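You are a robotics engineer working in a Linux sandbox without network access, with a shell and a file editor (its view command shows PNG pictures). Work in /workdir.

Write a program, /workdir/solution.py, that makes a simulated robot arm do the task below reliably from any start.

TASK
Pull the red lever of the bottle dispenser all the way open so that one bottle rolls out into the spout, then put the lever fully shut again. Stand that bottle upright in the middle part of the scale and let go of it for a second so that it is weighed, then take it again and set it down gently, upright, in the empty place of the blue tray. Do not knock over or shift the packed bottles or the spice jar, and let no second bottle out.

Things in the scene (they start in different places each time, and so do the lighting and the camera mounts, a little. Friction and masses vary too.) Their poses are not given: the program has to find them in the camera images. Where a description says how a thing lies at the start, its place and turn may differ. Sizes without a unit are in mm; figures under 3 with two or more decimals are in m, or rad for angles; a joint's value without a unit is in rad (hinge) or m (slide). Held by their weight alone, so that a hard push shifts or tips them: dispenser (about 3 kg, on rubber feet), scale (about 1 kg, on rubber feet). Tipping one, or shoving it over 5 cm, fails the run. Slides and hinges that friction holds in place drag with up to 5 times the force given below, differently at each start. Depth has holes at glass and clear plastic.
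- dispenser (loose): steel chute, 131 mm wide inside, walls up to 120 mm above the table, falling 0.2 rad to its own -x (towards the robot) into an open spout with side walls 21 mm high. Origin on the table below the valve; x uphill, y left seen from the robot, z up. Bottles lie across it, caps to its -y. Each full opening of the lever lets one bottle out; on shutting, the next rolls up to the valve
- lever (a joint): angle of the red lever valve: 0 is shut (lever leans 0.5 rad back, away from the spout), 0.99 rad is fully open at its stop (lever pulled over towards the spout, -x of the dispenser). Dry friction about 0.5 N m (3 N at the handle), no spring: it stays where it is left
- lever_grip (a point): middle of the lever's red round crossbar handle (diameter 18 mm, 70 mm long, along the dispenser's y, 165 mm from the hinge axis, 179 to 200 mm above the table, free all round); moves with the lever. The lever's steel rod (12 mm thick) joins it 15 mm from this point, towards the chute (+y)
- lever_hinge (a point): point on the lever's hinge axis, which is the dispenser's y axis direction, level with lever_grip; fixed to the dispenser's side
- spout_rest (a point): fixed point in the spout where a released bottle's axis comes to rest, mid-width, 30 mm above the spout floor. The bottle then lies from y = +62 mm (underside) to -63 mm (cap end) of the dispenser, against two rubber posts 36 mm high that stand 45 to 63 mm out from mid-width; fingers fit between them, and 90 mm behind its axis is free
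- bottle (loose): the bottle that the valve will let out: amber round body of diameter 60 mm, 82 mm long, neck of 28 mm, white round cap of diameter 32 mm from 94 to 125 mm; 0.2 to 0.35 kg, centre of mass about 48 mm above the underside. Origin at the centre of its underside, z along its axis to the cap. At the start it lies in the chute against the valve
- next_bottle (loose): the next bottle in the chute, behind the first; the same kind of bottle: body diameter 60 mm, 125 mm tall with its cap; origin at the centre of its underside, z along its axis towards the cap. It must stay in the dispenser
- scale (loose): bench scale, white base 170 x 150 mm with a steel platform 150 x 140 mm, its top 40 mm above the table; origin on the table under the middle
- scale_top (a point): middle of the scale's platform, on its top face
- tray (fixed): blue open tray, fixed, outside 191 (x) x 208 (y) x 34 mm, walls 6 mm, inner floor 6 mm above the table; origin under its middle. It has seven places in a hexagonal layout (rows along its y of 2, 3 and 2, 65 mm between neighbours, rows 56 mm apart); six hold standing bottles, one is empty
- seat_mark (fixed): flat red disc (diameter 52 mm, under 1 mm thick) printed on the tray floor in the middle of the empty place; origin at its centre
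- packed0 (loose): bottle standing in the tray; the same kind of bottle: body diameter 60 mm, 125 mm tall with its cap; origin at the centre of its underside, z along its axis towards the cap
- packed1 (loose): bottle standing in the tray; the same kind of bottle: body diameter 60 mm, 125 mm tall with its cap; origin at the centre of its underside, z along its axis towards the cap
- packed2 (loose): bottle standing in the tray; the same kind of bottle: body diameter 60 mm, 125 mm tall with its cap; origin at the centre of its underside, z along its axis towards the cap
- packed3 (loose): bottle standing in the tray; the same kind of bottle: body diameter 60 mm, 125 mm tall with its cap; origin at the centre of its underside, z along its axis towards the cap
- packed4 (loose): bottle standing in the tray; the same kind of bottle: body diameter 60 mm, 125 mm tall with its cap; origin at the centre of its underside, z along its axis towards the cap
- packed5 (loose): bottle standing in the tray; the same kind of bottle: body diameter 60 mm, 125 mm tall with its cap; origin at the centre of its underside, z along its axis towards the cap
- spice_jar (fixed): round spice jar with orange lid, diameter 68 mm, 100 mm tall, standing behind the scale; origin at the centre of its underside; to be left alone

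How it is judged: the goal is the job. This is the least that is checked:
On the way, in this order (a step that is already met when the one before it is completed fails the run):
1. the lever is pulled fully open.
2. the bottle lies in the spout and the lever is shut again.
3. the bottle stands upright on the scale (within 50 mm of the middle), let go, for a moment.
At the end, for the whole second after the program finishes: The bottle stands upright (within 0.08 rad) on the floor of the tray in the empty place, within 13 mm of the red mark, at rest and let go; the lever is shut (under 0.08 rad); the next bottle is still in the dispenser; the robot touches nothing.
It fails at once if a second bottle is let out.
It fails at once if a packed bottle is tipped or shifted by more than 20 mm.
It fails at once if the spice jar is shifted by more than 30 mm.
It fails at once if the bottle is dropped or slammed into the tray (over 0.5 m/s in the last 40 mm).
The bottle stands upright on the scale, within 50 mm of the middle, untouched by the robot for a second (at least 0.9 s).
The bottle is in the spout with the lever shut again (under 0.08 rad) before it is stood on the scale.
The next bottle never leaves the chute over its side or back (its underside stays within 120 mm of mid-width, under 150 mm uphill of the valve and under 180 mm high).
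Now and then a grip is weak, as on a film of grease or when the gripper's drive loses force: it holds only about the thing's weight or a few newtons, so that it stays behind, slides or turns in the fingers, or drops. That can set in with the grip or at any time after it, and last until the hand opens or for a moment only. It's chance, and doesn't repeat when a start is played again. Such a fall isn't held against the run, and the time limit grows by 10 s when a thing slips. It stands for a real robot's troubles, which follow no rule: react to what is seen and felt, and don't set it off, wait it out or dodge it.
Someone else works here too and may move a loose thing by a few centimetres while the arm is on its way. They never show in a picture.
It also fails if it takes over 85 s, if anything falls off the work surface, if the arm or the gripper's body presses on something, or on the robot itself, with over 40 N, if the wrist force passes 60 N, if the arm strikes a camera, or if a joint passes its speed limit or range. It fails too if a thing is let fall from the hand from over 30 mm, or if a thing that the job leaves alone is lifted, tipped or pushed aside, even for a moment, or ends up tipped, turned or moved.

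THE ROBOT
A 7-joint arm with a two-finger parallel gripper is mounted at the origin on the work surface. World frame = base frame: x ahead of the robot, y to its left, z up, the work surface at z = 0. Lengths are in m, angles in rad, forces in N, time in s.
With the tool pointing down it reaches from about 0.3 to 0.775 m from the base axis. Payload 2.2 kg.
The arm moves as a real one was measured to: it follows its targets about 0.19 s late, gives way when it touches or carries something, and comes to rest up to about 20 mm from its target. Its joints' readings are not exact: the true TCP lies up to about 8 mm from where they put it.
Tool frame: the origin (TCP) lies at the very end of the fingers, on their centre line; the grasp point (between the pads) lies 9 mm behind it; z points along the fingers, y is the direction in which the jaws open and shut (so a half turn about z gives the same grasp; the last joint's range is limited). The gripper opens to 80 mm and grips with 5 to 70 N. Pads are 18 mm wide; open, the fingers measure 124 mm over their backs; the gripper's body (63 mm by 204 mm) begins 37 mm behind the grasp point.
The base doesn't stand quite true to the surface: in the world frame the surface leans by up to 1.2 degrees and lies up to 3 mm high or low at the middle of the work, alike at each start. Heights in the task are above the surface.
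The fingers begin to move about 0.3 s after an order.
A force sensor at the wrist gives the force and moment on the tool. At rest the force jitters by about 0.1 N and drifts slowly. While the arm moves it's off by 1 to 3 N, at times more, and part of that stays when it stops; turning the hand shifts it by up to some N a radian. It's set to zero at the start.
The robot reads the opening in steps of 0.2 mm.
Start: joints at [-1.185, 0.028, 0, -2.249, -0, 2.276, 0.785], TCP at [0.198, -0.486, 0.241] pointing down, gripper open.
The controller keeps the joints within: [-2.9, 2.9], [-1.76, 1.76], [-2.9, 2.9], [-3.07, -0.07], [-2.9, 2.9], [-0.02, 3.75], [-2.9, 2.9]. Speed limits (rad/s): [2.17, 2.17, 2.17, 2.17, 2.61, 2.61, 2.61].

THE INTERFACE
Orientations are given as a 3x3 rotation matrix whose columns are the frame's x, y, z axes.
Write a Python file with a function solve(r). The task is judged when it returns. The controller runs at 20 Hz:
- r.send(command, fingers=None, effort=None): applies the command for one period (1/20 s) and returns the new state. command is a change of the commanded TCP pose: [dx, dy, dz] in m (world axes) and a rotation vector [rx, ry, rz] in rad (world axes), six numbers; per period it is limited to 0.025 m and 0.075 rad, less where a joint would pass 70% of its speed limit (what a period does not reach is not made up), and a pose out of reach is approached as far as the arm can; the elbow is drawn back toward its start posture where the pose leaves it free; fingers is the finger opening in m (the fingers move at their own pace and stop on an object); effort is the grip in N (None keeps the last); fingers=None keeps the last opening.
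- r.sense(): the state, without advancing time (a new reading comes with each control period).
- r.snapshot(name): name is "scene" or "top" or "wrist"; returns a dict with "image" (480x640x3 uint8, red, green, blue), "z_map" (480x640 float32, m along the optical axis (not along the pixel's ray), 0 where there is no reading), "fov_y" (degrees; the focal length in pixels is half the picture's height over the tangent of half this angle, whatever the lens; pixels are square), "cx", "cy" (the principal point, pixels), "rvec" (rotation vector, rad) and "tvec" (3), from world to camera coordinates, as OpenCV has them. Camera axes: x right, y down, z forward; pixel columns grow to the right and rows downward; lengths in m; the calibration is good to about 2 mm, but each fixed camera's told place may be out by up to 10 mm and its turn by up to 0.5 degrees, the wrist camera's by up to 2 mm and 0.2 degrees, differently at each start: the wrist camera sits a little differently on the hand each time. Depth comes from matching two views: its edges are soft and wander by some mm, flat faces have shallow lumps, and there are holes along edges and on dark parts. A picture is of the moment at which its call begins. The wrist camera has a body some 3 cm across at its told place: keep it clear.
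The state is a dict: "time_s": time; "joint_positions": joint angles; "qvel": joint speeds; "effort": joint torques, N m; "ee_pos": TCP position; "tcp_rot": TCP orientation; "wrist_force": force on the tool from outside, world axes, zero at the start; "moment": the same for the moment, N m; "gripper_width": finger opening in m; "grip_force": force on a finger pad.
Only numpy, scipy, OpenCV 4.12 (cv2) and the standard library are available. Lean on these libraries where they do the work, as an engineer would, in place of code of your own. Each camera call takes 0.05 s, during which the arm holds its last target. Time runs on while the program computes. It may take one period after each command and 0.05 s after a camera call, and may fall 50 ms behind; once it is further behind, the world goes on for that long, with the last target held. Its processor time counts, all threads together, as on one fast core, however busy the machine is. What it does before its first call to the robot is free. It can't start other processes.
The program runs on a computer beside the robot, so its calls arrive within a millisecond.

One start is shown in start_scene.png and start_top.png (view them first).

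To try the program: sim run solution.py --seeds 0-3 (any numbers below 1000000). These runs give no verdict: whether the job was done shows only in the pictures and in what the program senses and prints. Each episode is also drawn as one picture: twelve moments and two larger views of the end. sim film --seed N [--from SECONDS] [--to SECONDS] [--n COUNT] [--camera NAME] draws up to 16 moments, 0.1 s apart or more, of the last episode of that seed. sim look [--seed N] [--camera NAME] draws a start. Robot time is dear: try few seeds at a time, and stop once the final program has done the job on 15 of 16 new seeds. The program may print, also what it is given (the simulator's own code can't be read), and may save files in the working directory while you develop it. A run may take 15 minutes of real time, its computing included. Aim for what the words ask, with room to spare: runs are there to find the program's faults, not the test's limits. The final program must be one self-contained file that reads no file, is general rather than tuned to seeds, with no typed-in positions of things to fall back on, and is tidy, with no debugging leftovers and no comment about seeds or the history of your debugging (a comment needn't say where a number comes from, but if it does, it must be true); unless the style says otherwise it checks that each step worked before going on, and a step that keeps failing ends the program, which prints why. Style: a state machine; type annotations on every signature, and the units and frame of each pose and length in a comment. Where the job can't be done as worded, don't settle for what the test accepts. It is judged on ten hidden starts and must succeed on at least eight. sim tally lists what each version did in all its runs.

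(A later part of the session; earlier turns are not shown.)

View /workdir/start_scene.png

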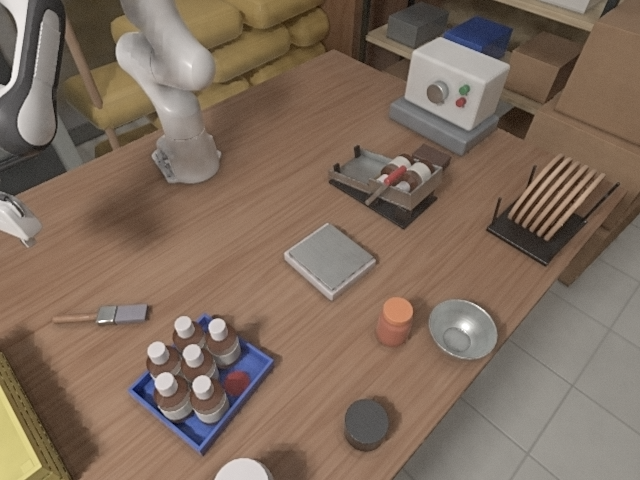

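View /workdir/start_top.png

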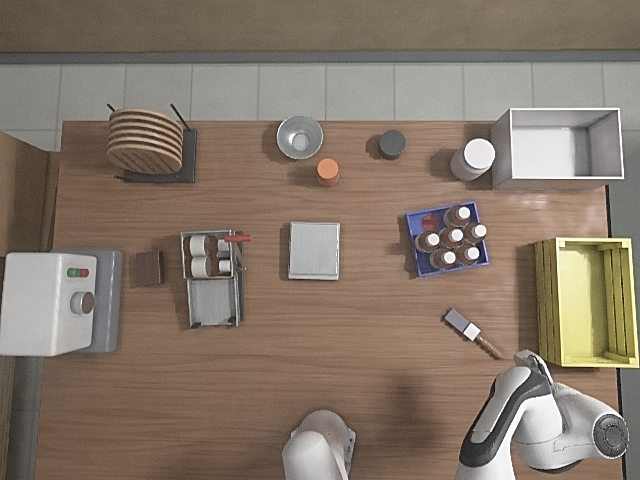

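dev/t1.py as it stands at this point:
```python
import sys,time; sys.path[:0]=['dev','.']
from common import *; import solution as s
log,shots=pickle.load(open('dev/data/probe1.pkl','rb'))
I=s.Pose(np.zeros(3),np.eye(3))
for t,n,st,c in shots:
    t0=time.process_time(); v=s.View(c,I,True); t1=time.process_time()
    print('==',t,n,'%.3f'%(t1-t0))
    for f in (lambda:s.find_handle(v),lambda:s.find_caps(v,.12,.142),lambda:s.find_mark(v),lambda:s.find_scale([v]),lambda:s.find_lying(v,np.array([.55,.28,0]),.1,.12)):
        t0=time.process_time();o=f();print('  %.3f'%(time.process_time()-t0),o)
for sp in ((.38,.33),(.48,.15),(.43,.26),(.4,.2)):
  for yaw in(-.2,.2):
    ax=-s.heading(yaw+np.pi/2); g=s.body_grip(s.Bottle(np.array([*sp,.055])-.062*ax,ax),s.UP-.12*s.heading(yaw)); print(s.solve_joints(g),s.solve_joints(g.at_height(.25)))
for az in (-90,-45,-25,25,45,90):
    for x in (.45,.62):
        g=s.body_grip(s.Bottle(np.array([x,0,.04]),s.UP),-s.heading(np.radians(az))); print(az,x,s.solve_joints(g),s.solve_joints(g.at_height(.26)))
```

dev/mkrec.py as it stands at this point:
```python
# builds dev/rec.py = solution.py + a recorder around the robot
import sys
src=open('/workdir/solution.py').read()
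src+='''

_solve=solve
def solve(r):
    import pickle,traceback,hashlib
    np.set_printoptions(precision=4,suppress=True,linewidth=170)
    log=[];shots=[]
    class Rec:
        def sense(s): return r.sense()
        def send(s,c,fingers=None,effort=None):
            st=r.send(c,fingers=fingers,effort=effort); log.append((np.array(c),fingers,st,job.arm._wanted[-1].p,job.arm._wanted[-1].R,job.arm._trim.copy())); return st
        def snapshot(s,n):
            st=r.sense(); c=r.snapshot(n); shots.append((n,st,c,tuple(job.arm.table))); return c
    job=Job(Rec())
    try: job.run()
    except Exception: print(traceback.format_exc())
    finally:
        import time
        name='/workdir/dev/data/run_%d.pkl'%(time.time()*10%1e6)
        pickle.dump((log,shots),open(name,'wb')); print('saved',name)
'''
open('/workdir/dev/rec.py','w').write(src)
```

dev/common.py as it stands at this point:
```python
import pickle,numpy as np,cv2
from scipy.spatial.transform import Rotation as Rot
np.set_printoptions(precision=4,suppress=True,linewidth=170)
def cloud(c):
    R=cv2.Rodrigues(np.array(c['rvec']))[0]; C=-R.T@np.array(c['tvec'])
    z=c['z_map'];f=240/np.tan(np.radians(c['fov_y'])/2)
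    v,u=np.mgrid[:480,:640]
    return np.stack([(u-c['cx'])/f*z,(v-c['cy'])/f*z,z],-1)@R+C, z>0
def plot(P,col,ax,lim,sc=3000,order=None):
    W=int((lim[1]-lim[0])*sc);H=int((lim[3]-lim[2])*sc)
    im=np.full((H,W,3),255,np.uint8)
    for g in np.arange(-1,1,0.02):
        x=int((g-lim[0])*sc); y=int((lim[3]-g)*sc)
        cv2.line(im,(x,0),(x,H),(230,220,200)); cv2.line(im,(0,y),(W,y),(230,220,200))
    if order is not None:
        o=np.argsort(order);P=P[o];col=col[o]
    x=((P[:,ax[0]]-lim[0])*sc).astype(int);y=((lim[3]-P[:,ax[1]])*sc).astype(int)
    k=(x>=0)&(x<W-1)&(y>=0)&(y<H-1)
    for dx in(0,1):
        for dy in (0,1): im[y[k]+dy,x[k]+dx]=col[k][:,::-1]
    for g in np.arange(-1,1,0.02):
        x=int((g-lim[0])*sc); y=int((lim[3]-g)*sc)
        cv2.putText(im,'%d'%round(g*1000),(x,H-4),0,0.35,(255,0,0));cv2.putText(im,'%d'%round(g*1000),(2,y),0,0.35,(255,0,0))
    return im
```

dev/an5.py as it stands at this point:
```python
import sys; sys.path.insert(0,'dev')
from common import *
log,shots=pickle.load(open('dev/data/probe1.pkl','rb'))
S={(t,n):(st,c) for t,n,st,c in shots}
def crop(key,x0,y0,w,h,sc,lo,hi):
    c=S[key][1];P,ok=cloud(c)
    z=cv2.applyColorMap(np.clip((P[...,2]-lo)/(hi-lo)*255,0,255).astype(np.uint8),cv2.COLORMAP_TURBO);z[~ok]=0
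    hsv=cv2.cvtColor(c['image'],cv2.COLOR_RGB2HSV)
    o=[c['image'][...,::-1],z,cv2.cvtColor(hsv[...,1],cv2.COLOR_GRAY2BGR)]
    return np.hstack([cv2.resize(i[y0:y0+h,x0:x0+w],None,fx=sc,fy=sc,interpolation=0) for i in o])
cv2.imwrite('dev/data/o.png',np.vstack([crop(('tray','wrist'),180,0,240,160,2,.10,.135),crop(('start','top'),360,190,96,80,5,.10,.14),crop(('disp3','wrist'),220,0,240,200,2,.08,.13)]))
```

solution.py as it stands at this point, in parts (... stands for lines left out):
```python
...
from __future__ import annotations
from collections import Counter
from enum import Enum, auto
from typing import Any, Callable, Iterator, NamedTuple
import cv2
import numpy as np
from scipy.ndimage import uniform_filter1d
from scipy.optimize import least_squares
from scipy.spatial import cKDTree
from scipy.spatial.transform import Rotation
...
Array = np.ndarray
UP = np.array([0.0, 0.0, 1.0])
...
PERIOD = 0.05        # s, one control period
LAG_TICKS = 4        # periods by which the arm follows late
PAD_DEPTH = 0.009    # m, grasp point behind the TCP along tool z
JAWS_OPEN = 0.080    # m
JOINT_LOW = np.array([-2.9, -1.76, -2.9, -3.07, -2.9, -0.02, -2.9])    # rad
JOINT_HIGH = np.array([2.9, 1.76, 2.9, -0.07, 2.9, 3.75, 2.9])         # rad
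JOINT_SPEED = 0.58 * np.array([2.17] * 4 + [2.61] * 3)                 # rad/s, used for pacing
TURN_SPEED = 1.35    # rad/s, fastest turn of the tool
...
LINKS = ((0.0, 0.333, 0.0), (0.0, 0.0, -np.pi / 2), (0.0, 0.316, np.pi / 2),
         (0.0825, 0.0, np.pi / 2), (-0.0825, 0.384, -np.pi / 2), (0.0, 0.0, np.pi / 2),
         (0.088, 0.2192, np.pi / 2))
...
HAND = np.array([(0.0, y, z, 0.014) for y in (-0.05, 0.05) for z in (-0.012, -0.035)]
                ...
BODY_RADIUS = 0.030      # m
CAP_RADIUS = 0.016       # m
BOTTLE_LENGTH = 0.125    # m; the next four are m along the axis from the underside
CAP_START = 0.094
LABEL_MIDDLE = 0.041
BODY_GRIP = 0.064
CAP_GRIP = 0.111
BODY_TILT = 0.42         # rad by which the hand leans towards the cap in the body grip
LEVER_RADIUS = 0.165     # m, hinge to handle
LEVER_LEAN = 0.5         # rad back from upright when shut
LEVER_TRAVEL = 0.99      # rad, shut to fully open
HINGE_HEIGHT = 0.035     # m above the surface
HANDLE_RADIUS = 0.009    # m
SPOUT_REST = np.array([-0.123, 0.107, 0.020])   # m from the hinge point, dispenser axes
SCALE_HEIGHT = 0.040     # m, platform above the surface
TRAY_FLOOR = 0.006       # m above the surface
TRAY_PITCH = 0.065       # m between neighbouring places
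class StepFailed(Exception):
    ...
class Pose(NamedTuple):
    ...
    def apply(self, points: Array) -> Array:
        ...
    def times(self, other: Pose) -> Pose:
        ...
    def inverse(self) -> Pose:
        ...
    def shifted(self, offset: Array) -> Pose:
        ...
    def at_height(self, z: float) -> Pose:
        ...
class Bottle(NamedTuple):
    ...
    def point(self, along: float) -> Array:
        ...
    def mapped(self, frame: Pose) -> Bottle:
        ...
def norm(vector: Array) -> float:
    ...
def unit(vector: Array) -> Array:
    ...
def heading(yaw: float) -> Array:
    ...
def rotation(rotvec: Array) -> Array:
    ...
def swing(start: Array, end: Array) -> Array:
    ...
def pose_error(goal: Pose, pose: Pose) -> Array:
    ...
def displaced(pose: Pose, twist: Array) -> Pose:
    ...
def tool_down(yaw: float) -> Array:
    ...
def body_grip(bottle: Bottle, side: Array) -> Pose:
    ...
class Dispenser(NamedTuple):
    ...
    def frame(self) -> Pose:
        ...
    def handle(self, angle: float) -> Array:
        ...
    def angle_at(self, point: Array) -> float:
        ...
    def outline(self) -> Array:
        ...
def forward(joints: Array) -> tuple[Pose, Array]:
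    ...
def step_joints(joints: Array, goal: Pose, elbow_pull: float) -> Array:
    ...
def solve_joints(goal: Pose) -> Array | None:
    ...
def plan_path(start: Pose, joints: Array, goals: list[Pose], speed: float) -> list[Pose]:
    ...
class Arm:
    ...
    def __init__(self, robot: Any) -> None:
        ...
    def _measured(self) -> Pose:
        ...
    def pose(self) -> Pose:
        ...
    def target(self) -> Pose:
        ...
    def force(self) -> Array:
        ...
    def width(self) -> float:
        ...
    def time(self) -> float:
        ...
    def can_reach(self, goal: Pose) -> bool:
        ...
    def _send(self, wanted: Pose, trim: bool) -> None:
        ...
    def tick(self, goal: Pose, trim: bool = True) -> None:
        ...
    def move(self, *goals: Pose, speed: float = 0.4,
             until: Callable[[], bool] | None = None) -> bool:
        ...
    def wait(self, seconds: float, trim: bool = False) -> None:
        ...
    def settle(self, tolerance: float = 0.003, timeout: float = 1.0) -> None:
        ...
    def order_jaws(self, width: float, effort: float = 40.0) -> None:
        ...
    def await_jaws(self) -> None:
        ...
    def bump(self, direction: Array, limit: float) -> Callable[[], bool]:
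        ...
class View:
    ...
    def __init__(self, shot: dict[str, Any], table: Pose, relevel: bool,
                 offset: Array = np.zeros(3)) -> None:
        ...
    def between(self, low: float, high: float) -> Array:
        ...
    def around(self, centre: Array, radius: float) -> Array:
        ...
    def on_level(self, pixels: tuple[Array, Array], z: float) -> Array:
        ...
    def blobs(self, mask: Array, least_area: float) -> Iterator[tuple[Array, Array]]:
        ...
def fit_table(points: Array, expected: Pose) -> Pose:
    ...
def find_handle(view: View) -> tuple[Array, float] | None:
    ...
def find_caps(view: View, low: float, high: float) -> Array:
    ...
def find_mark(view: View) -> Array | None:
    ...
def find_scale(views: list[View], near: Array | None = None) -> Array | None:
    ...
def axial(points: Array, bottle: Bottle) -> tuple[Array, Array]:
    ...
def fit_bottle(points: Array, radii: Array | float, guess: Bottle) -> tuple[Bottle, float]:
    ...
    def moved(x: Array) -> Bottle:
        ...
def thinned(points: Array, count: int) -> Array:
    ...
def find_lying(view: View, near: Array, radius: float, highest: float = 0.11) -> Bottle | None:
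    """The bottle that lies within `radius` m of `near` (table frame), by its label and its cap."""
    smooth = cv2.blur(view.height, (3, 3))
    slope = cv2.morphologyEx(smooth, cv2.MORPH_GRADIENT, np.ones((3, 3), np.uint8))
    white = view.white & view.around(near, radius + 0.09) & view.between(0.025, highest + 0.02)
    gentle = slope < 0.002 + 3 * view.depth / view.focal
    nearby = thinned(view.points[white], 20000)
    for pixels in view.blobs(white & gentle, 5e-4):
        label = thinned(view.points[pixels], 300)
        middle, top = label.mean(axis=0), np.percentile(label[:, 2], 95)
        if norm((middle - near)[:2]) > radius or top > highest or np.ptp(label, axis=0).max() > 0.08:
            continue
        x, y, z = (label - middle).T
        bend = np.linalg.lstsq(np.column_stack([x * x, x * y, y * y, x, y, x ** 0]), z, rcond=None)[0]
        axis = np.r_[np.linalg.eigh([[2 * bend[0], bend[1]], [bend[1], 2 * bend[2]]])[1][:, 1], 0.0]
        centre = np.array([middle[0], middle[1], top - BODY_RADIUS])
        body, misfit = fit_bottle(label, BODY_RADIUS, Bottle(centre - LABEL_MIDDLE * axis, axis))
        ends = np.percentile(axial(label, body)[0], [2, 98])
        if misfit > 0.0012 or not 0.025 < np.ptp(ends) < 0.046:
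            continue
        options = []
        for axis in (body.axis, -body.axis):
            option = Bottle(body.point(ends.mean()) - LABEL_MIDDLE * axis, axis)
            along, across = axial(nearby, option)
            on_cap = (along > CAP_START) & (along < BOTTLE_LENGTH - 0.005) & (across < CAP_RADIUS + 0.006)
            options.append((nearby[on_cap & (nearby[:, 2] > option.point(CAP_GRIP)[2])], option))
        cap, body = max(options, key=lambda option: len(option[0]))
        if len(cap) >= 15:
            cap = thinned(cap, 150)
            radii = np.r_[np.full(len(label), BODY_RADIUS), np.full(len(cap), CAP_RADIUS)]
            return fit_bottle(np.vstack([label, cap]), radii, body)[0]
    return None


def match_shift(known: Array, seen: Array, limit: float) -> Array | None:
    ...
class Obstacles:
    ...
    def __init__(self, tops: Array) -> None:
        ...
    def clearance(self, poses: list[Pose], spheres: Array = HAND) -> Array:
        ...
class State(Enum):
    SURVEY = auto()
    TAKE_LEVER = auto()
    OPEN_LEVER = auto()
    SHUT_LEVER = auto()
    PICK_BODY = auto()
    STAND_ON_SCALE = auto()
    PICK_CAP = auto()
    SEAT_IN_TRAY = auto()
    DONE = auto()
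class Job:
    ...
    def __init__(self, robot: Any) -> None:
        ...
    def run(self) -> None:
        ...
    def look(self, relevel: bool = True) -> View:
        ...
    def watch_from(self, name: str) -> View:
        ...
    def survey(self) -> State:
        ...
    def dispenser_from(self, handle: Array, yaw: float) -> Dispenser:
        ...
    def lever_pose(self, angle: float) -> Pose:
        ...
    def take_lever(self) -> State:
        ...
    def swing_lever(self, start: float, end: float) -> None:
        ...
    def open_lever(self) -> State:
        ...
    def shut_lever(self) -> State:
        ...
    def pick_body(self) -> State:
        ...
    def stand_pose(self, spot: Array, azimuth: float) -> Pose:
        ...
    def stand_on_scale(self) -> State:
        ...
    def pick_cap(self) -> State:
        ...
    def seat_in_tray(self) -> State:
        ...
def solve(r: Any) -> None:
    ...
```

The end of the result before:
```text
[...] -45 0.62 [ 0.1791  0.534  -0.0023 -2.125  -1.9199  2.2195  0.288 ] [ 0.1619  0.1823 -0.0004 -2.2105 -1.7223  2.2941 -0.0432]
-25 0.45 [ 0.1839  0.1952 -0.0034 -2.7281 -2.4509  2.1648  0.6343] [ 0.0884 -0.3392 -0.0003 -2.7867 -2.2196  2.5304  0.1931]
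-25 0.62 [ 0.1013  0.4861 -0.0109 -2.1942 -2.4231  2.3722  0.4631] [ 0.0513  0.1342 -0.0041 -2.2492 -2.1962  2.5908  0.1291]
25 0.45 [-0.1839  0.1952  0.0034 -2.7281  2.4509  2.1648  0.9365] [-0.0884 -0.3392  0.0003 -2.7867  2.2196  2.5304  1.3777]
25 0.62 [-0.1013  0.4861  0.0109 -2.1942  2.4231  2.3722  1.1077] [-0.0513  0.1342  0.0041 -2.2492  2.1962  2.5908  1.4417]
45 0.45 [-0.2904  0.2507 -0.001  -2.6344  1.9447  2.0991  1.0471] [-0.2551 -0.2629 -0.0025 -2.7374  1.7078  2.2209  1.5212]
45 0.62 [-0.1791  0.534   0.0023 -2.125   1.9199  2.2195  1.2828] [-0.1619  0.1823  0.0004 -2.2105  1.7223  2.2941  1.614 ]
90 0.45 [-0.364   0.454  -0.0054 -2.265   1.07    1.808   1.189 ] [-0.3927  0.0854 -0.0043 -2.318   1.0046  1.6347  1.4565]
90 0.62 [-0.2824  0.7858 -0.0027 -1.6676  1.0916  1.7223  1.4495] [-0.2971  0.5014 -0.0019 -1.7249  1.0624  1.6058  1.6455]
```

```bash
cd /workdir; python3 - <<'EOF'
s=open('solution.py').read()
s=s.replace("""        if misfit > 0.0012 or not 0.025 < np.ptp(ends) < 0.046:
            continue
""","""        width = np.ptp(label @ np.cross(body.axis, UP))
        if misfit > 0.0012 or width < 0.035 or not 0.025 < np.ptp(ends) < 0.046:
            continue
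""")
open('solution.py','w').write(s)
EOF
python3 dev/t1.py | grep -c Bottle; python3 dev/mkrec.py; time sim run dev/rec.py --seeds 0
```

```text
1
seed 0: ran (51.15 s, 0.1 s of it while the program computed)
  peaks (forces smoothed over 0.04 s; joint_speed as a share of its limit): {'wrist_N': 12.02, 'joint_speed': 0.59}
  printed:
      0.0 s  SURVEY
    mark [ 0.6305 -0.3086  0.006 ] [ 0.6239 -0.3217  0.006 ] 
     [[-0.1107  0.0052  0.1247]
     [-0.1077  0.0691  0.1247]
     [-0.0506  0.0985  0.1248]
     [-0.0568 -0.029   0.1247]
     [-0.0545  0.0349  0.1246]
     [ 0.003   0.0647  0.1248]]
    {'top': array([-0.0042, -0.0158,  0.    ]), 'scene': array([ 0.001 , -0.0117,  0.    ])} [0.6259 0.1754 0.177 ] 0.08895654645201709 [ 0.6291 -0.0624  0.04  ]
      1.9 s  TAKE_LEVER
    handle (array([0.6296, 0.1619, 0.1793]), 0.13838637296833828)
    handle (array([0.6293, 0.1623, 0.1793]), 0.13816030138443125)
    handle (array([0.628 , 0.1661, 0.1792]), 0.1362390829401917)
      7.2 s  OPEN_LEVER
    lever 1.0050515699772617 14.058074295616965 13.787443155434222 1.2290637276215628
     11.7 s  SHUT_LEVER
    lever 0.006069670049442465 9.101795069171583 11.355914408828584 -0.11304178354176224
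    handle (array([0.6289, 0.1619, 0.1793]), 0.13970197888014188) [0.6293 0.1623 0.1793]
     16.0 s  PICK_BODY
    bottle Bottle(base=array([0.3953, 0.3078, 0.054 ]), axis=array([ 0.1458, -0.9893, -0.0091])) Bottle(base=array([0.4059, 0.3019, 0.0545]), axis=array([ 0.1377, -0.9905, -0.    ]))
    bottle Bottle(base=array([0.3947, 0.308 , 0.0542]), axis=array([ 0.1499, -0.9886, -0.0126])) Bottle(base=array([0.3953, 0.3078, 0.054 ]), axis=array([ 0.1458, -0.9893, -0.0091]))
    held Bottle(base=array([ 0.0586, -0.002 ,  0.0189]), axis=array([-0.9137, -0.0043, -0.4064])) 0.059401
     22.9 s  STAND_ON_SCALE
    stand (array([0., 0., 0.]), np.float64(-0.7853981633974483)) 0.05
    scale [ 0.63  -0.058  0.04 ] [ 0.6291 -0.0624  0.04  ]
    touched True [ 0.0018 -0.0009 -0.    ]
     30.6 s  PICK_CAP
    cap [[ 0.6347 -0.0712  0.1652]] [ 0.6291 -0.0624  0.165 ] [ 0.638 -0.06   0.04 ]
    cap [[ 0.6345 -0.069   0.1651]] [ 0.6347 -0.0712  0.1652] [ 0.634 -0.06   0.04 ]
    [[ 0.6335 -0.0669  0.1651]]
    []
    held Bottle(base=array([ 0.0017, -0.0019,  0.1018]), axis=array([-0.0091,  0.007 , -0.9999])) 0.031133
     37.4 s  SEAT_IN_TRAY
    shift [ 0.0024 -0.0033  0.    ] 4 [ 0.0032 -0.002  -0.001 ]
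    shift [ 0.0028 -0.0023  0.    ] 4 [ 0.001  -0.0008 -0.0034]
    shift [ 0.0031 -0.001   0.    ] 4 [-0.0003  0.0003 -0.0017]
    touched True [-0.0011  0.0004 -0.0001]
    [[-0.0506  0.0994  0.1249]
     [-0.1112  0.0056  0.1248]
     [ 0.0037  0.0645  0.1247]
     [-0.0538  0.0349  0.1247]
     [-0.057  -0.0292  0.1247]
     [ 0.0001 -0.0014  0.1247]]
    saved /workdir/dev/data/run_143077.pkl
seed 0 drawn, picture: /workdir/pics/film_2_0.png
1 run

real	0m56.481s
user	0m0.033s
sys	0m0.004s
```

View /workdir/pics/film_2_0.png

```bash
cd /workdir; cat > dev/show.py <<'EOF'
import sys; sys.path[:0]=['dev','.']
from common import *
log,shots=pickle.load(open(sys.argv[1],'rb'))
t0,t1=map(float,sys.argv[3:5])
if sys.argv[2]=='log':
    k=int(sys.argv[5]) if len(sys.argv)>5 else 2
    np.set_printoptions(precision=1,floatmode='fixed',sign=' ')
    for c,f,s,p,R,tr in log[::k]:
        if t0<=s['time_s']<=t1: print('%.2f'%s['time_s'],s['ee_pos']*1e3,'e',(s['ee_pos']-p)*1e3,(Rot.from_matrix(s['tcp_rot']@R.T).as_rotvec()*1e3).round().astype(int),'tr',tr[:3]*1e3,'F',s['wrist_force'],'M',(s['moment']*100).round().astype(int),'w %.1f g %.0f'%(s['gripper_width']*1e3,s['grip_force']))
elif sys.argv[2]=='q':
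    np.set_printoptions(precision=2)
    for c,f,s,p,R,tr in log[::6]:
        if t0<=s['time_s']<=t1: print('%.2f'%s['time_s'],s['joint_positions'],((s['ee_pos']-p)*1e3).round())
else:
    ims=[]
    for n,st,c,_ in shots:
        if t0<=st['time_s']<=t1 and sys.argv[2] in (n,'all'):
            z=c['z_map']; d=cv2.applyColorMap(np.clip(z/(0.3 if n=='wrist' else 1.5)*255,0,255).astype(np.uint8),cv2.COLORMAP_TURBO); d[z==0]=0
            im=cv2.resize(np.hstack([c['image'][...,::-1],d]),None,fx=.6,fy=.6,interpolation=cv2.INTER_AREA)
            cv2.putText(im,'%.2f'%st['time_s'],(5,20),0,.6,(0,255,255),2); ims.append(im)
    if len(ims)%2: ims.append(ims[0]*0)
    cv2.imwrite('dev/data/o.png',np.vstack([np.hstack(ims[i:i+2]) for i in range(0,len(ims),2)]))
EOF
python3 dev/show.py dev/data/run_143077.pkl log 6 16; python3 dev/show.py dev/data/run_143077.pkl wrist 6.5 32
```

View /workdir/dev/data/o.png

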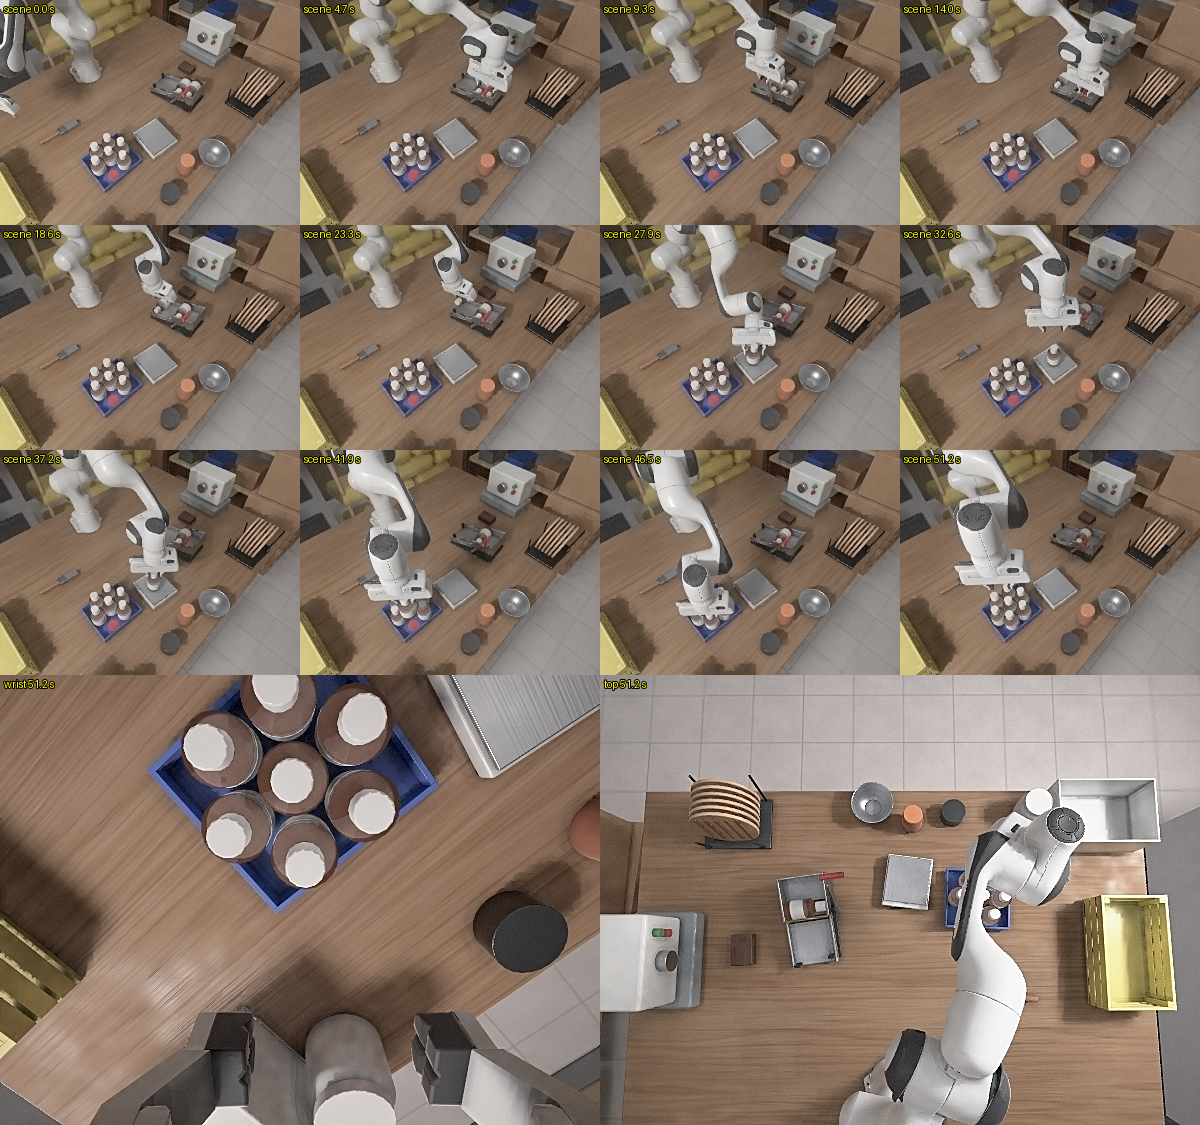

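```text
6.00 [ 626.6  156.0  197.2] e [-2.1 -0.7 20.6] [-3 -3  0] tr [-3.7 -0.7  1.5] F [ 0.1 -1.8  1.1] M [-8 10  2] w 60.0 g 0
6.10 [ 624.9  155.4  188.4] e [-3.8 -1.1 18.1] [-3 -3  0] tr [-3.1 -0.4 -0.5] F [-0.5 -1.8  0.6] M [-6  8  2] w 60.0 g 0
6.20 [ 624.2  155.1  178.8] e [-4.5 -1.4 11.7] [-3 -2  0] tr [-2.2 -0.1 -2.3] F [-1.2 -2.5  0.4] M [-8  9  2] w 60.0 g 0
6.30 [ 624.4  155.1  170.2] e [-4.4 -1.4  3.4] [-2  0  0] tr [-1.1  0.2 -3.5] F [-1.4 -3.1 -0.1] M [-6  5  4] w 60.0 g 0
6.40 [ 624.6  155.1  164.1] e [-4.1 -1.4 -2.7] [-1  2  0] tr [-0.1  0.6 -3.7] F [-0.9 -2.3 -0.9] M [-8  7  1] w 60.0 g 0
6.50 [ 624.6  155.2  161.2] e [-4.1 -1.3 -5.6] [-1  3  0] tr [ 0.9  0.9 -2.8] F [-1.1 -2.2 -0.5] M [-8  5  3] w 60.0 g 0
6.60 [ 624.7  155.3  160.8] e [-4.0 -1.2 -5.9] [ 0  3  0] tr [ 1.9  1.2 -1.4] F [-0.7 -2.4  0.0] M [-9  5  2] w 60.0 g 0
6.70 [ 625.0  155.6  161.0] e [-3.7 -0.9 -5.7] [ 0  2  0] tr [ 2.8  1.5  0.0] F [-0.5 -2.3  0.1] M [-7  7  2] w 60.0 g 0
6.80 [ 625.9  156.0  161.9] e [-2.9 -0.5 -4.9] [ 1  1  0] tr [ 3.7  1.7  1.3] F [-1.0 -2.4 -0.0] M [-9  5  2] w 57.9 g 0
6.90 [ 627.1  156.4  163.1] e [-1.6 -0.1 -3.7] [ 2 -2  0] tr [ 4.3  1.8  2.4] F [-1.2 -2.4  0.7] M [-8  6  3] w 49.1 g 0
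7.00 [ 628.3  156.7  164.3] e [-0.4  0.2 -2.5] [ 2 -5  0] tr [ 4.6  1.8  3.3] F [-0.8 -2.0  0.2] M [-6  5  1] w 39.3 g 0
7.10 [ 629.3  156.9  165.3] e [ 0.6  0.4 -1.5] [ 3 -7  0] tr [ 4.7  1.7  3.8] F [-0.7 -2.0  0.2] M [-6  8  2] w 29.4 g 0
7.20 [ 630.0  157.0  165.9] e [ 1.3  0.5 -0.9] [ 3 -8  0] tr [ 4.5  1.6  4.1] F [-0.9 -2.1 -0.1] M [-5  8  2] w 22.9 g 0
7.35 [ 629.9  157.0  165.8] e [ 2.8  0.9 -1.9] [ 2 -9  1] tr [ 4.5  1.6  4.1] F [-6.5 -3.6  3.5] M [-42 132   3] w 22.2 g 3
7.45 [ 629.9  157.0  165.9] e [ 6.9  1.4 -4.3] [ 3 -8  1] tr [ 4.5  1.6  4.1] F [-6.0 -3.6  2.2] M [-37 121   3] w 22.2 g 3
7.55 [ 629.8  157.0  165.9] e [13.3  2.3 -6.4] [ 3 -8  1] tr [ 4.5  1.6  4.1] F [-4.1 -3.4  0.6] M [-31  78   4] w 22.0 g 2
7.65 [ 629.4  157.2  166.3] e [21.3  3.6 -7.0] [ 4 -8  0] tr [ 4.5  1.6  4.1] F [-0.6 -2.5 -0.3] M [-10   4   2] w 22.0 g 0
7.75 [ 627.0  157.5  167.7] e [27.4  5.1 -6.0] [ 4 -7  0] tr [ 4.5  1.6  4.1] F [-0.8 -2.0  0.1] M [-7  2  3] w 22.0 g 0
7.85 [ 623.2  157.3  169.2] e [32.2  6.0 -6.2] [ 4 -9  1] tr [ 4.5  1.6  4.1] F [ 6.2 -1.3 -2.2] M [  11 -128    3] w 22.0 g 3
7.95 [ 620.2  156.9  170.8] e [38.0  6.9 -5.6] [  5 -16   1] tr [ 4.5  1.6  4.1] F [ 6.8 -1.0 -1.2] M [  14 -147    3] w 22.2 g 4
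8.05 [ 615.5  156.4  173.2] e [42.2  7.5 -4.5] [  6 -21   1] tr [ 4.5  1.6  4.1] F [ 7.3 -0.7 -1.2] M [  14 -160    5] w 22.2 g 4
8.15 [ 609.1  155.5  176.3] e [44.7  7.9 -3.2] [  7 -24   1] tr [ 4.5  1.6  4.1] F [ 6.7 -1.7  0.1] M [  13 -162    4] w 22.2 g 4
8.25 [ 601.5  154.5  179.7] e [46.1  8.0 -1.8] [  7 -27   2] tr [ 4.5  1.6  4.1] F [ 7.9 -1.9  0.6] M [  12 -163    3] w 22.2 g 4
8.35 [ 592.9  153.4  183.0] e [46.5  8.1 -0.3] [  6 -27   2] tr [ 4.5  1.6  4.1] F [ 6.5 -2.3  1.7] M [  12 -160    4] w 22.2 g 4
8.45 [ 583.7  152.2  185.9] e [ 46.3   8.2   1.1] [  6 -27   3] tr [ 4.5  1.6  4.1] F [ 6.1 -1.5  1.6] M [  12 -156    4] w 22.2 g 4
8.55 [ 574.3  150.9  188.4] e [ 45.8   8.1   2.6] [  6 -26   3] tr [ 4.5  1.6  4.1] F [ 7.0 -1.8  1.1] M [  14 -149    3] w 22.2 g 4
8.65 [ 564.7  149.7  190.2] e [ 45.2   8.1   4.0] [  5 -25   4] tr [ 4.5  1.6  4.1] F [ 6.5 -3.1  0.6] M [  14 -144    4] w 22.2 g 4
8.75 [ 555.3  148.4  191.5] e [ 44.4   8.0   5.4] [  5 -25   5] tr [ 4.5  1.6  4.1] F [ 7.3 -1.1  2.1] M [  14 -144    4] w 22.2 g 4
8.85 [ 545.9  147.2  192.2] e [ 43.7   8.0   6.8] [  4 -24   6] tr [ 4.5  1.6  4.1] F [ 5.3 -0.9  1.2] M [  14 -138    3] w 22.2 g 3
8.95 [ 536.6  145.9  192.5] e [ 42.9   8.0   8.2] [  4 -23   7] tr [ 4.5  1.6  4.1] F [ 4.4 -2.0  1.9] M [  15 -132    4] w 22.2 g 3
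9.05 [ 527.4  144.7  192.1] e [ 42.1   7.9   9.6] [  4 -23   8] tr [ 4.5  1.6  4.1] F [ 4.8 -2.0  3.0] M [  16 -128    3] w 22.2 g 3
9.15 [ 518.3  143.5  191.3] e [ 41.1   7.9  11.0] [  4 -22   9] tr [ 4.5  1.6  4.1] F [ 5.7 -1.3  3.2] M [  18 -122    4] w 22.2 g 3
9.25 [ 509.4  142.3  189.9] e [ 40.0   7.9  12.2] [  4 -21  11] tr [ 4.5  1.6  4.1] F [ 5.0 -1.2  3.5] M [  17 -116    4] w 22.2 g 3
9.35 [ 500.7  141.2  188.1] e [ 37.4   7.6  12.1] [  4 -21  12] tr [ 4.5  1.6  4.1] F [ 5.0 -1.1  3.2] M [  21 -111    3] w 22.2 g 3
9.45 [ 492.4  140.1  185.9] e [ 33.3   7.2  11.7] [  4 -20  14] tr [ 4.5  1.6  4.1] F [ 4.3 -0.9  3.4] M [  22 -105    2] w 22.2 g 3
9.55 [ 485.2  139.1  183.6] e [ 28.8   6.6  11.2] [  3 -18  15] tr [ 4.5  1.6  4.1] F [ 4.2 -0.9  2.2] M [ 23 -92   3] w 22.0 g 2
9.65 [ 479.5  138.3  181.5] e [ 24.5   6.1  11.1] [  3 -17  17] tr [ 4.5  1.6  4.1] F [ 3.9 -1.5  3.1] M [ 26 -86   4] w 22.0 g 2
9.75 [ 475.8  137.8  180.0] e [ 22.1   5.8  11.9] [  3 -17  18] tr [ 4.5  1.6  4.1] F [ 3.1 -1.2  3.5] M [ 26 -84   3] w 22.0 g 2
9.85 [ 473.6  137.5  178.9] e [ 21.2   5.7  12.3] [  3 -17  18] tr [ 4.5  1.6  4.1] F [ 3.1 -0.8  4.4] M [ 26 -79   4] w 22.0 g 2
9.95 [ 471.9  137.0  177.6] e [ 20.8   5.5  12.0] [  4 -18  18] tr [ 4.5  1.6  4.1] F [ 3.0 -0.7  3.6] M [ 21 -79   2] w 22.0 g 2
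10.05 [ 470.4  136.4  175.8] e [ 20.6   5.1  11.2] [  3 -17  18] tr [ 4.5  1.6  4.1] F [ 3.0 -0.6  3.1] M [ 20 -80   2] w 22.0 g 2
10.15 [ 469.5  136.1  174.5] e [ 20.9   4.9  10.8] [  4 -18  18] tr [ 4.5  1.6  4.1] F [ 3.8 -0.5  3.9] M [ 25 -92   1] w 22.0 g 2
10.25 [ 469.4  136.1  174.4] e [ 22.2   5.1  10.8] [  5 -20  18] tr [ 4.5  1.6  4.1] F [ 4.2 -0.7  4.3] M [  23 -108    3] w 22.0 g 3
10.35 [ 469.4  136.1  174.4] e [ 23.4   5.2  10.8] [  5 -23  18] tr [ 4.5  1.6  4.1] F [ 5.3 -0.9  3.7] M [  25 -124    3] w 22.2 g 3
10.45 [ 469.3  136.1  174.4] e [ 24.6   5.4  10.8] [  6 -25  18] tr [ 4.5  1.6  4.1] F [ 6.0 -0.4  3.4] M [  32 -138    2] w 22.2 g 3
10.55 [ 469.3  136.1  174.3] e [ 25.8   5.6  10.8] [  7 -27  18] tr [ 4.5  1.6  4.1] F [ 6.9 -0.3  3.3] M [  32 -152    4] w 22.2 g 4
10.65 [ 469.3  136.1  174.3] e [ 27.0   5.8  10.8] [  7 -29  18] tr [ 4.5  1.6  4.1] F [ 7.6 -0.3  3.2] M [  34 -170    4] w 22.2 g 4
10.75 [ 469.2  136.1  174.3] e [-3.6  1.5  8.2] [  8 -31  19] tr [ 4.5  1.6  4.1] F [ 7.9 -0.1  2.8] M [  38 -183    2] w 22.2 g 5
10.85 [ 469.8  136.2  174.5] e [-3.1  1.6  8.4] [  8 -33  18] tr [ 4.5  1.6  4.1] F [ 0.0 -1.2  0.6] M [ 19 -11   4] w 22.2 g 1
10.95 [ 470.5  135.4  173.1] e [-2.4  0.8  7.0] [  8 -30  16] tr [ 4.5  1.6  4.1] F [-0.3 -2.6  0.0] M [-9 11  1] w 22.0 g 0
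11.05 [ 471.3  134.2  170.9] e [-1.6 -0.4  4.8] [  7 -27  14] tr [ 4.5  1.6  4.1] F [-0.0 -2.2 -0.1] M [-9  9  3] w 22.0 g 0
11.25 [ 472.4  133.8  168.7] e [-0.5 -0.9  2.6] [  6 -23  12] tr [ 4.5  1.6  4.1] F [-0.7 -2.3 -0.1] M [-8  9  3] w 22.0 g 0
11.35 [ 472.6  134.0  168.7] e [-0.3 -0.7  2.6] [  6 -24  12] tr [ 4.5  1.6  4.1] F [-0.9 -2.3 -0.1] M [-9  9  2] w 22.0 g 0
11.45 [ 472.7  134.2  168.8] e [-0.2 -0.5  2.7] [  6 -24  13] tr [ 4.5  1.6  4.1] F [-1.0 -2.3 -0.2] M [-9 10  2] w 22.0 g 0
11.55 [ 472.7  134.2  168.9] e [-0.1 -0.4  2.8] [  6 -24  13] tr [ 4.5  1.6  4.1] F [-0.6 -2.1  0.0] M [-7 11  0] w 22.0 g 0
11.65 [ 472.7  134.2  168.9] e [-0.1 -0.4  2.8] [  6 -24  13] tr [ 4.5  1.6  4.1] F [-0.9 -2.1  0.0] M [-8 10  1] w 22.0 g 0
11.80 [ 472.8  134.2  168.9] e [-1.9  0.1  0.3] [  1 -26  13] tr [ 4.5  1.6  4.1] F [-0.8 -2.2  0.0] M [-8  9  2] w 22.0 g 0
11.90 [ 473.4  134.1  169.4] e [-5.4 -0.5 -1.6] [  3 -27  10] tr [ 4.5  1.6  4.1] F [-0.7 -2.6 -0.4] M [-8 10  3] w 22.0 g 0
12.00 [ 474.5  133.9  170.6] e [-10.8  -1.7  -3.3] [  4 -26   7] tr [ 4.5  1.6  4.1] F [-2.3 -2.6 -1.8] M [-10  43   2] w 22.0 g 1
12.10 [ 474.7  133.9  170.8] e [-18.9  -2.9  -4.2] [  2 -18   6] tr [ 4.5  1.6  4.1] F [-5.7 -3.1 -2.7] M [-22 105   3] w 22.0 g 2
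12.20 [ 475.1  133.8  170.8] e [-27.0  -4.1  -4.3] [-2 -6  5] tr [ 4.5  1.6  4.1] F [-9.2 -4.1 -0.2] M [-39 185   1] w 22.2 g 4
12.30 [ 478.1  134.1  172.4] e [-32.6  -5.0  -3.3] [-4  0  4] tr [ 4.5  1.6  4.1] F [-11.0  -3.8   1.1] M [-44 211   1] w 22.2 g 5
12.40 [ 484.1  134.8  175.5] e [-35.4  -5.6  -2.1] [-4  2  3] tr [ 4.5  1.6  4.1] F [-11.9  -3.8   2.2] M [-47 224   1] w 22.2 g 5
12.50 [ 491.9  135.9  179.3] e [-36.4  -5.8  -0.8] [-4  1  3] tr [ 4.5  1.6  4.1] F [-11.0  -3.4   3.2] M [-49 220   1] w 22.2 g 5
12.60 [ 500.8  137.0  183.1] e [-36.5  -6.0   0.5] [-4 -1  2] tr [ 4.5  1.6  4.1] F [-9.9 -3.4  4.1] M [-50 209   1] w 22.2 g 5
12.70 [ 510.3  138.3  186.5] e [-35.9  -6.0   1.7] [-3 -3  2] tr [ 4.5  1.6  4.1] F [-10.0  -5.4   3.4] M [-49 198   3] w 22.2 g 5
12.80 [ 520.0  139.6  189.4] e [-35.1  -6.0   3.0] [-3 -5  2] tr [ 4.5  1.6  4.1] F [-9.7 -4.0  3.4] M [-49 188   2] w 22.2 g 4
12.90 [ 529.8  140.9  191.6] e [-34.3  -5.9   4.2] [-3 -6  2] tr [ 4.5  1.6  4.1] F [-8.8 -4.2  2.7] M [-53 178   1] w 22.2 g 4
13.00 [ 539.6  142.2  193.2] e [-33.5  -5.9   5.4] [-2 -8  2] tr [ 4.5  1.6  4.1] F [-8.0 -5.3  3.2] M [-53 167   2] w 22.2 g 4
13.10 [ 549.2  143.4  194.2] e [-32.7  -5.8   6.6] [-2 -9  2] tr [ 4.5  1.6  4.1] F [-7.5 -3.7  2.7] M [-52 162   3] w 22.2 g 4
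13.20 [ 558.8  144.7  194.6] e [-31.9  -5.8   7.8] [ -2 -10   2] tr [ 4.5  1.6  4.1] F [-7.7 -4.4  3.7] M [-56 156   2] w 22.2 g 3
13.30 [ 568.2  146.0  194.4] e [-31.1  -5.7   9.0] [ -2 -10   2] tr [ 4.5  1.6  4.1] F [-6.3 -4.7  2.4] M [-56 149   4] w 22.2 g 3
13.40 [ 577.5  147.2  193.7] e [-30.3  -5.6  10.2] [ -3 -11   2] tr [ 4.5  1.6  4.1] F [-6.4 -4.5  3.0] M [-58 143   3] w 22.2 g 3
13.50 [ 586.7  148.4  192.5] e [-29.5  -5.6  11.3] [ -3 -12   1] tr [ 4.5  1.6  4.1] F [-7.0 -4.2  2.9] M [-57 137   3] w 22.2 g 3
13.60 [ 595.8  149.6  190.8] e [-28.2  -5.4  11.8] [ -3 -13   1] tr [ 4.5  1.6  4.1] F [-6.5 -4.4  2.4] M [-58 131   3] w 22.2 g 3
13.70 [ 604.5  150.8  188.5] e [-25.2  -5.0  11.4] [ -3 -13   1] tr [ 4.5  1.6  4.1] F [-5.9 -4.7  3.0] M [-59 123   3] w 22.2 g 3
13.80 [ 612.6  151.8  186.0] e [-21.1  -4.4  10.7] [ -4 -14   1] tr [ 4.5  1.6  4.1] F [-6.2 -5.6  3.9] M [-59 116   4] w 22.2 g 3
13.90 [ 619.4  152.7  183.4] e [-16.5  -3.8  10.0] [ -4 -15   1] tr [ 4.5  1.6  4.1] F [-5.6 -5.1  3.5] M [-58 108   3] w 22.0 g 2
14.00 [ 624.7  153.4  181.2] e [-12.6  -3.3  10.1] [ -4 -16   1] tr [ 4.5  1.6  4.1] F [-5.1 -4.2  4.3] M [-59 104   4] w 22.0 g 2
14.10 [ 628.4  154.0  179.4] e [-10.4  -2.9  10.6] [ -4 -17   1] tr [ 4.5  1.6  4.1] F [-5.3 -4.2  4.8] M [-57 105   3] w 22.0 g 2
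14.20 [ 630.2  154.1  178.4] e [-9.9 -2.9 11.2] [ -4 -15   1] tr [ 4.5  1.6  4.1] F [-8.1 -4.8  7.8] M [-66 183   3] w 22.2 g 4
14.30 [ 630.2  154.2  178.4] e [-11.3  -3.0  11.4] [ -5 -12   1] tr [ 4.5  1.6  4.1] F [-8.1 -5.1  7.1] M [-73 175   4] w 22.2 g 4
14.40 [ 630.3  154.2  178.4] e [-12.6  -3.2  11.4] [-5 -9  1] tr [ 4.5  1.6  4.1] F [-8.5 -5.5  6.6] M [-73 186   2] w 22.2 g 4
14.50 [ 630.3  154.2  178.3] e [-13.9  -3.4  11.4] [-6 -7  1] tr [ 4.5  1.6  4.1] F [-9.3 -5.2  7.0] M [-78 199   3] w 22.2 g 4
14.60 [ 630.4  154.1  178.3] e [ 3.5 -1.0  9.2] [-7 -4  1] tr [ 4.5  1.6  4.1] F [-10.0  -5.4   7.2] M [-82 216   4] w 22.2 g 5
14.70 [ 630.1  154.1  178.1] e [ 3.3 -1.1  9.0] [-7 -2  1] tr [ 4.5  1.6  4.1] F [-6.9 -4.9  7.3] M [-64 148   4] w 22.2 g 3
14.80 [ 630.0  154.1  178.0] e [ 3.1 -1.1  8.8] [-7 -2  1] tr [ 4.5  1.6  4.1] F [-4.5 -3.6  4.1] M [-34  89   3] w 22.0 g 2
14.90 [ 629.7  154.1  177.3] e [ 2.8 -1.1  8.2] [-6  0  0] tr [ 4.5  1.6  4.1] F [-1.1 -2.6  0.1] M [-7  5  0] w 22.0 g 0
15.00 [ 629.4  154.1  175.7] e [ 2.5 -1.0  6.5] [-6  1  0] tr [ 4.5  1.6  4.1] F [-1.0 -2.5 -0.2] M [-8  5  2] w 28.3 g 0
15.10 [ 629.3  154.1  174.2] e [ 2.4 -1.1  3.6] [-7  3  0] tr [ 4.2  1.7  3.4] F [-0.7 -1.9  0.2] M [-7  4  1] w 37.8 g 0
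15.20 [ 629.3  154.2  173.6] e [ 2.1 -1.2 -4.6] [-7  3  0] tr [ 3.6  2.0  2.2] F [-1.1 -2.5 -0.2] M [-7  7  2] w 47.8 g 0
15.30 [ 629.3  154.3  173.6] e [  1.7  -1.4 -18.0] [-6  3 -1] tr [ 3.3  2.1  1.7] F [-0.8 -2.3 -0.3] M [-8  4  3] w 57.7 g 0
15.40 [ 630.2  154.6  175.8] e [  2.2  -1.5 -30.8] [-4 -1 -1] tr [ 3.3  2.1  1.7] F [-0.9 -2.6 -0.5] M [-9  9  3] w 67.6 g 0
15.50 [ 633.3  155.5  184.1] e [  4.9  -0.9 -35.5] [ -1 -14  -1] tr [ 3.3  2.1  1.7] F [-0.4 -2.7 -0.0] M [-8  5  4] w 77.2 g 0
15.60 [ 635.5  156.2  197.3] e [  6.9  -0.3 -29.4] [  1 -22  -2] tr [ 3.3  2.1  1.7] F [ 0.3 -3.1  0.0] M [-8  8  1] w 79.6 g 0
15.70 [ 636.2  156.6  211.4] e [  7.5   0.1 -16.5] [  3 -26  -2] tr [ 1.5  2.1  5.5] F [-0.4 -2.3  0.6] M [-8  6  3] w 80.0 g 0
15.80 [ 635.4  156.8  222.2] e [ 6.7  0.2 -5.7] [  3 -26  -2] tr [-0.3  2.0  8.1] F [-0.4 -1.7  0.7] M [-7  8  1] w 80.0 g 0
15.90 [ 633.5  156.7  228.3] e [ 4.8  0.1  0.4] [  3 -22  -2] tr [-1.8  2.0  9.0] F [-0.4 -2.2  0.3] M [-9 10  2] w 80.0 g 0
```

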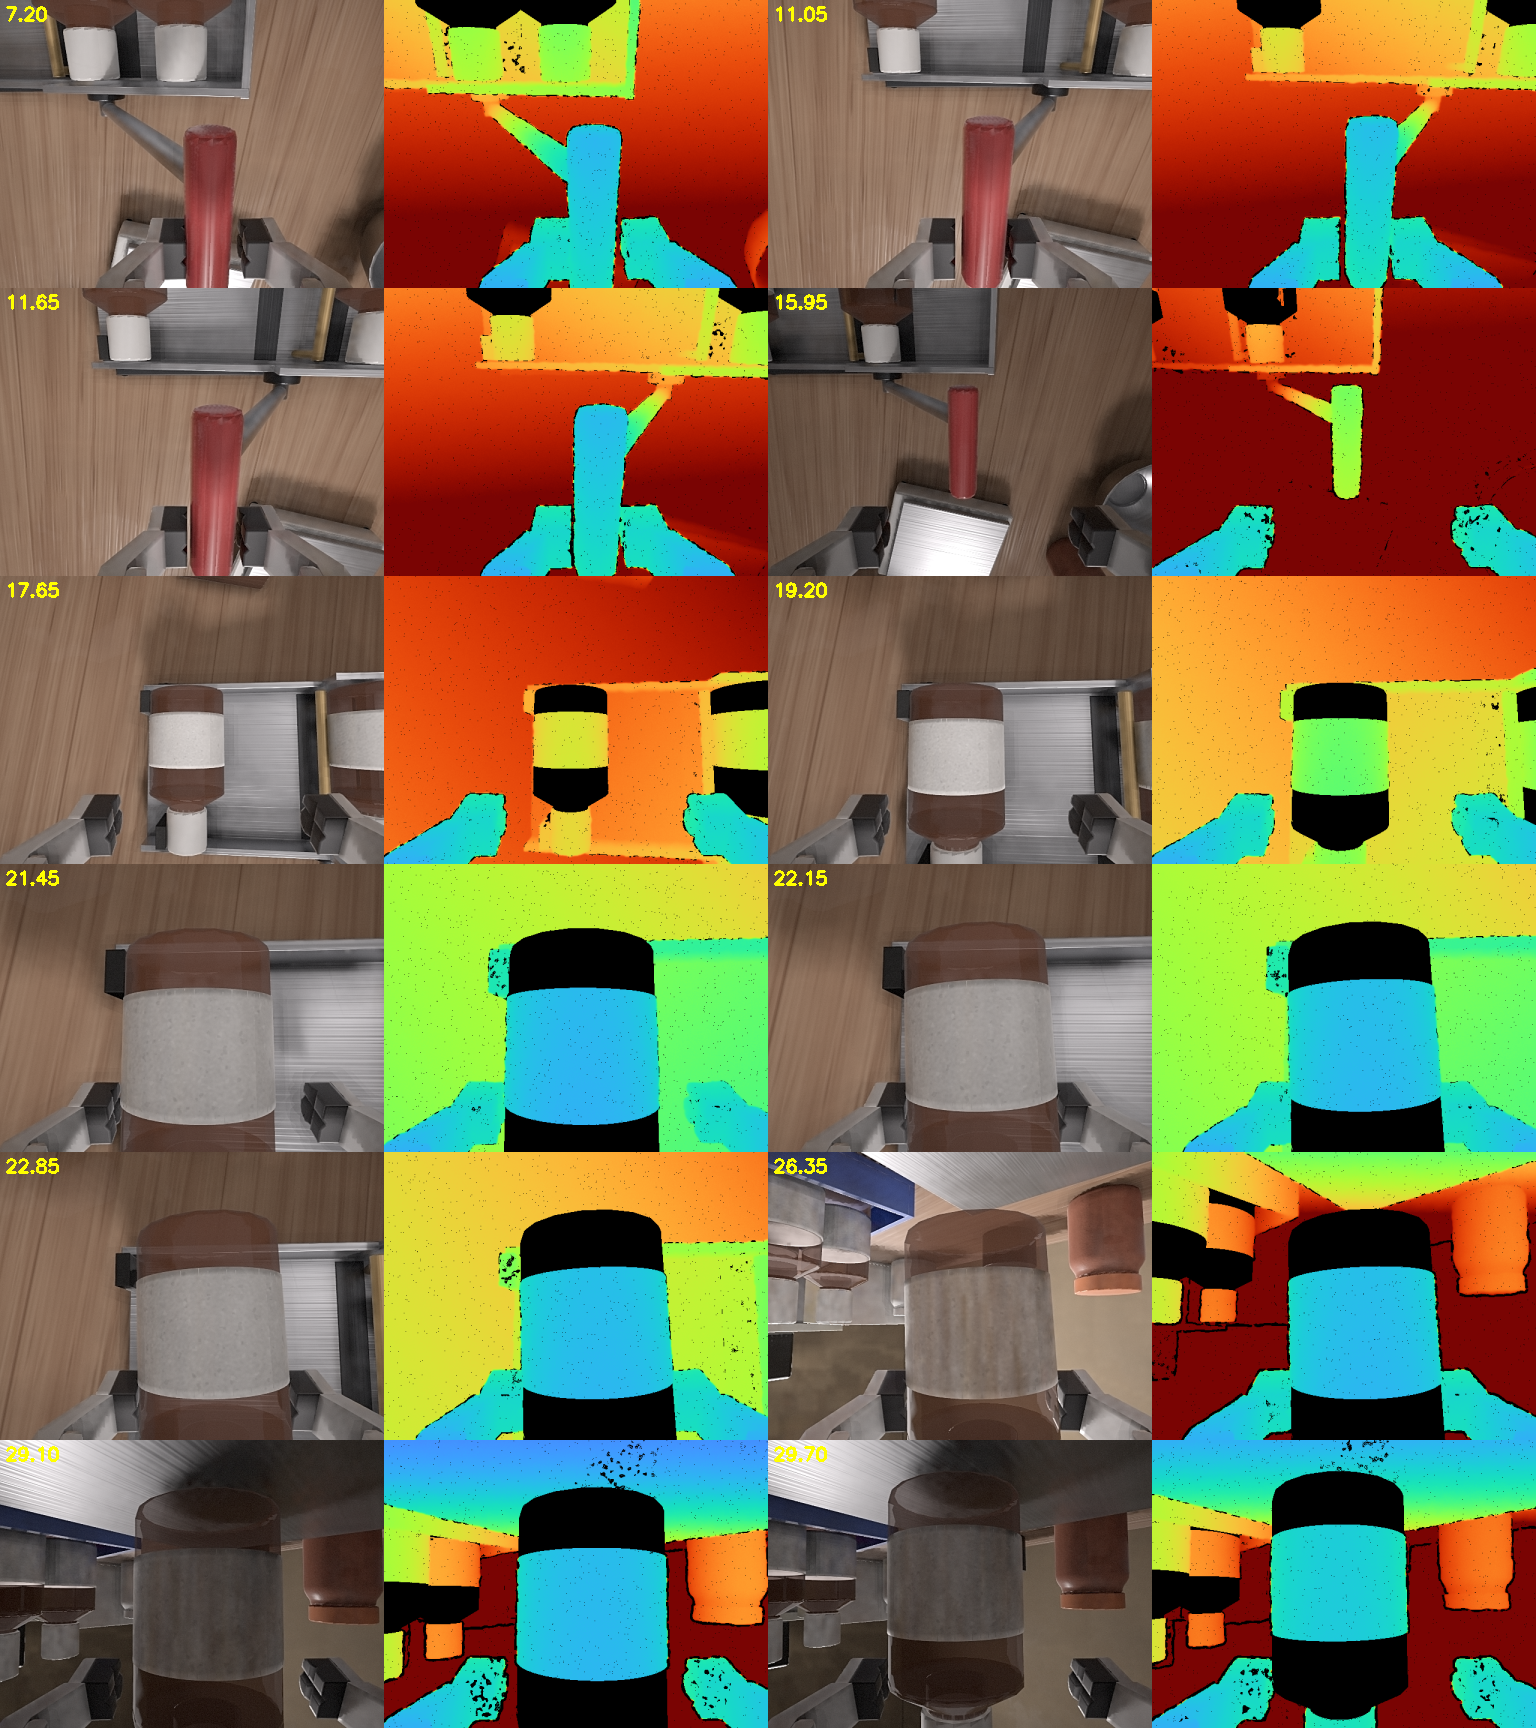

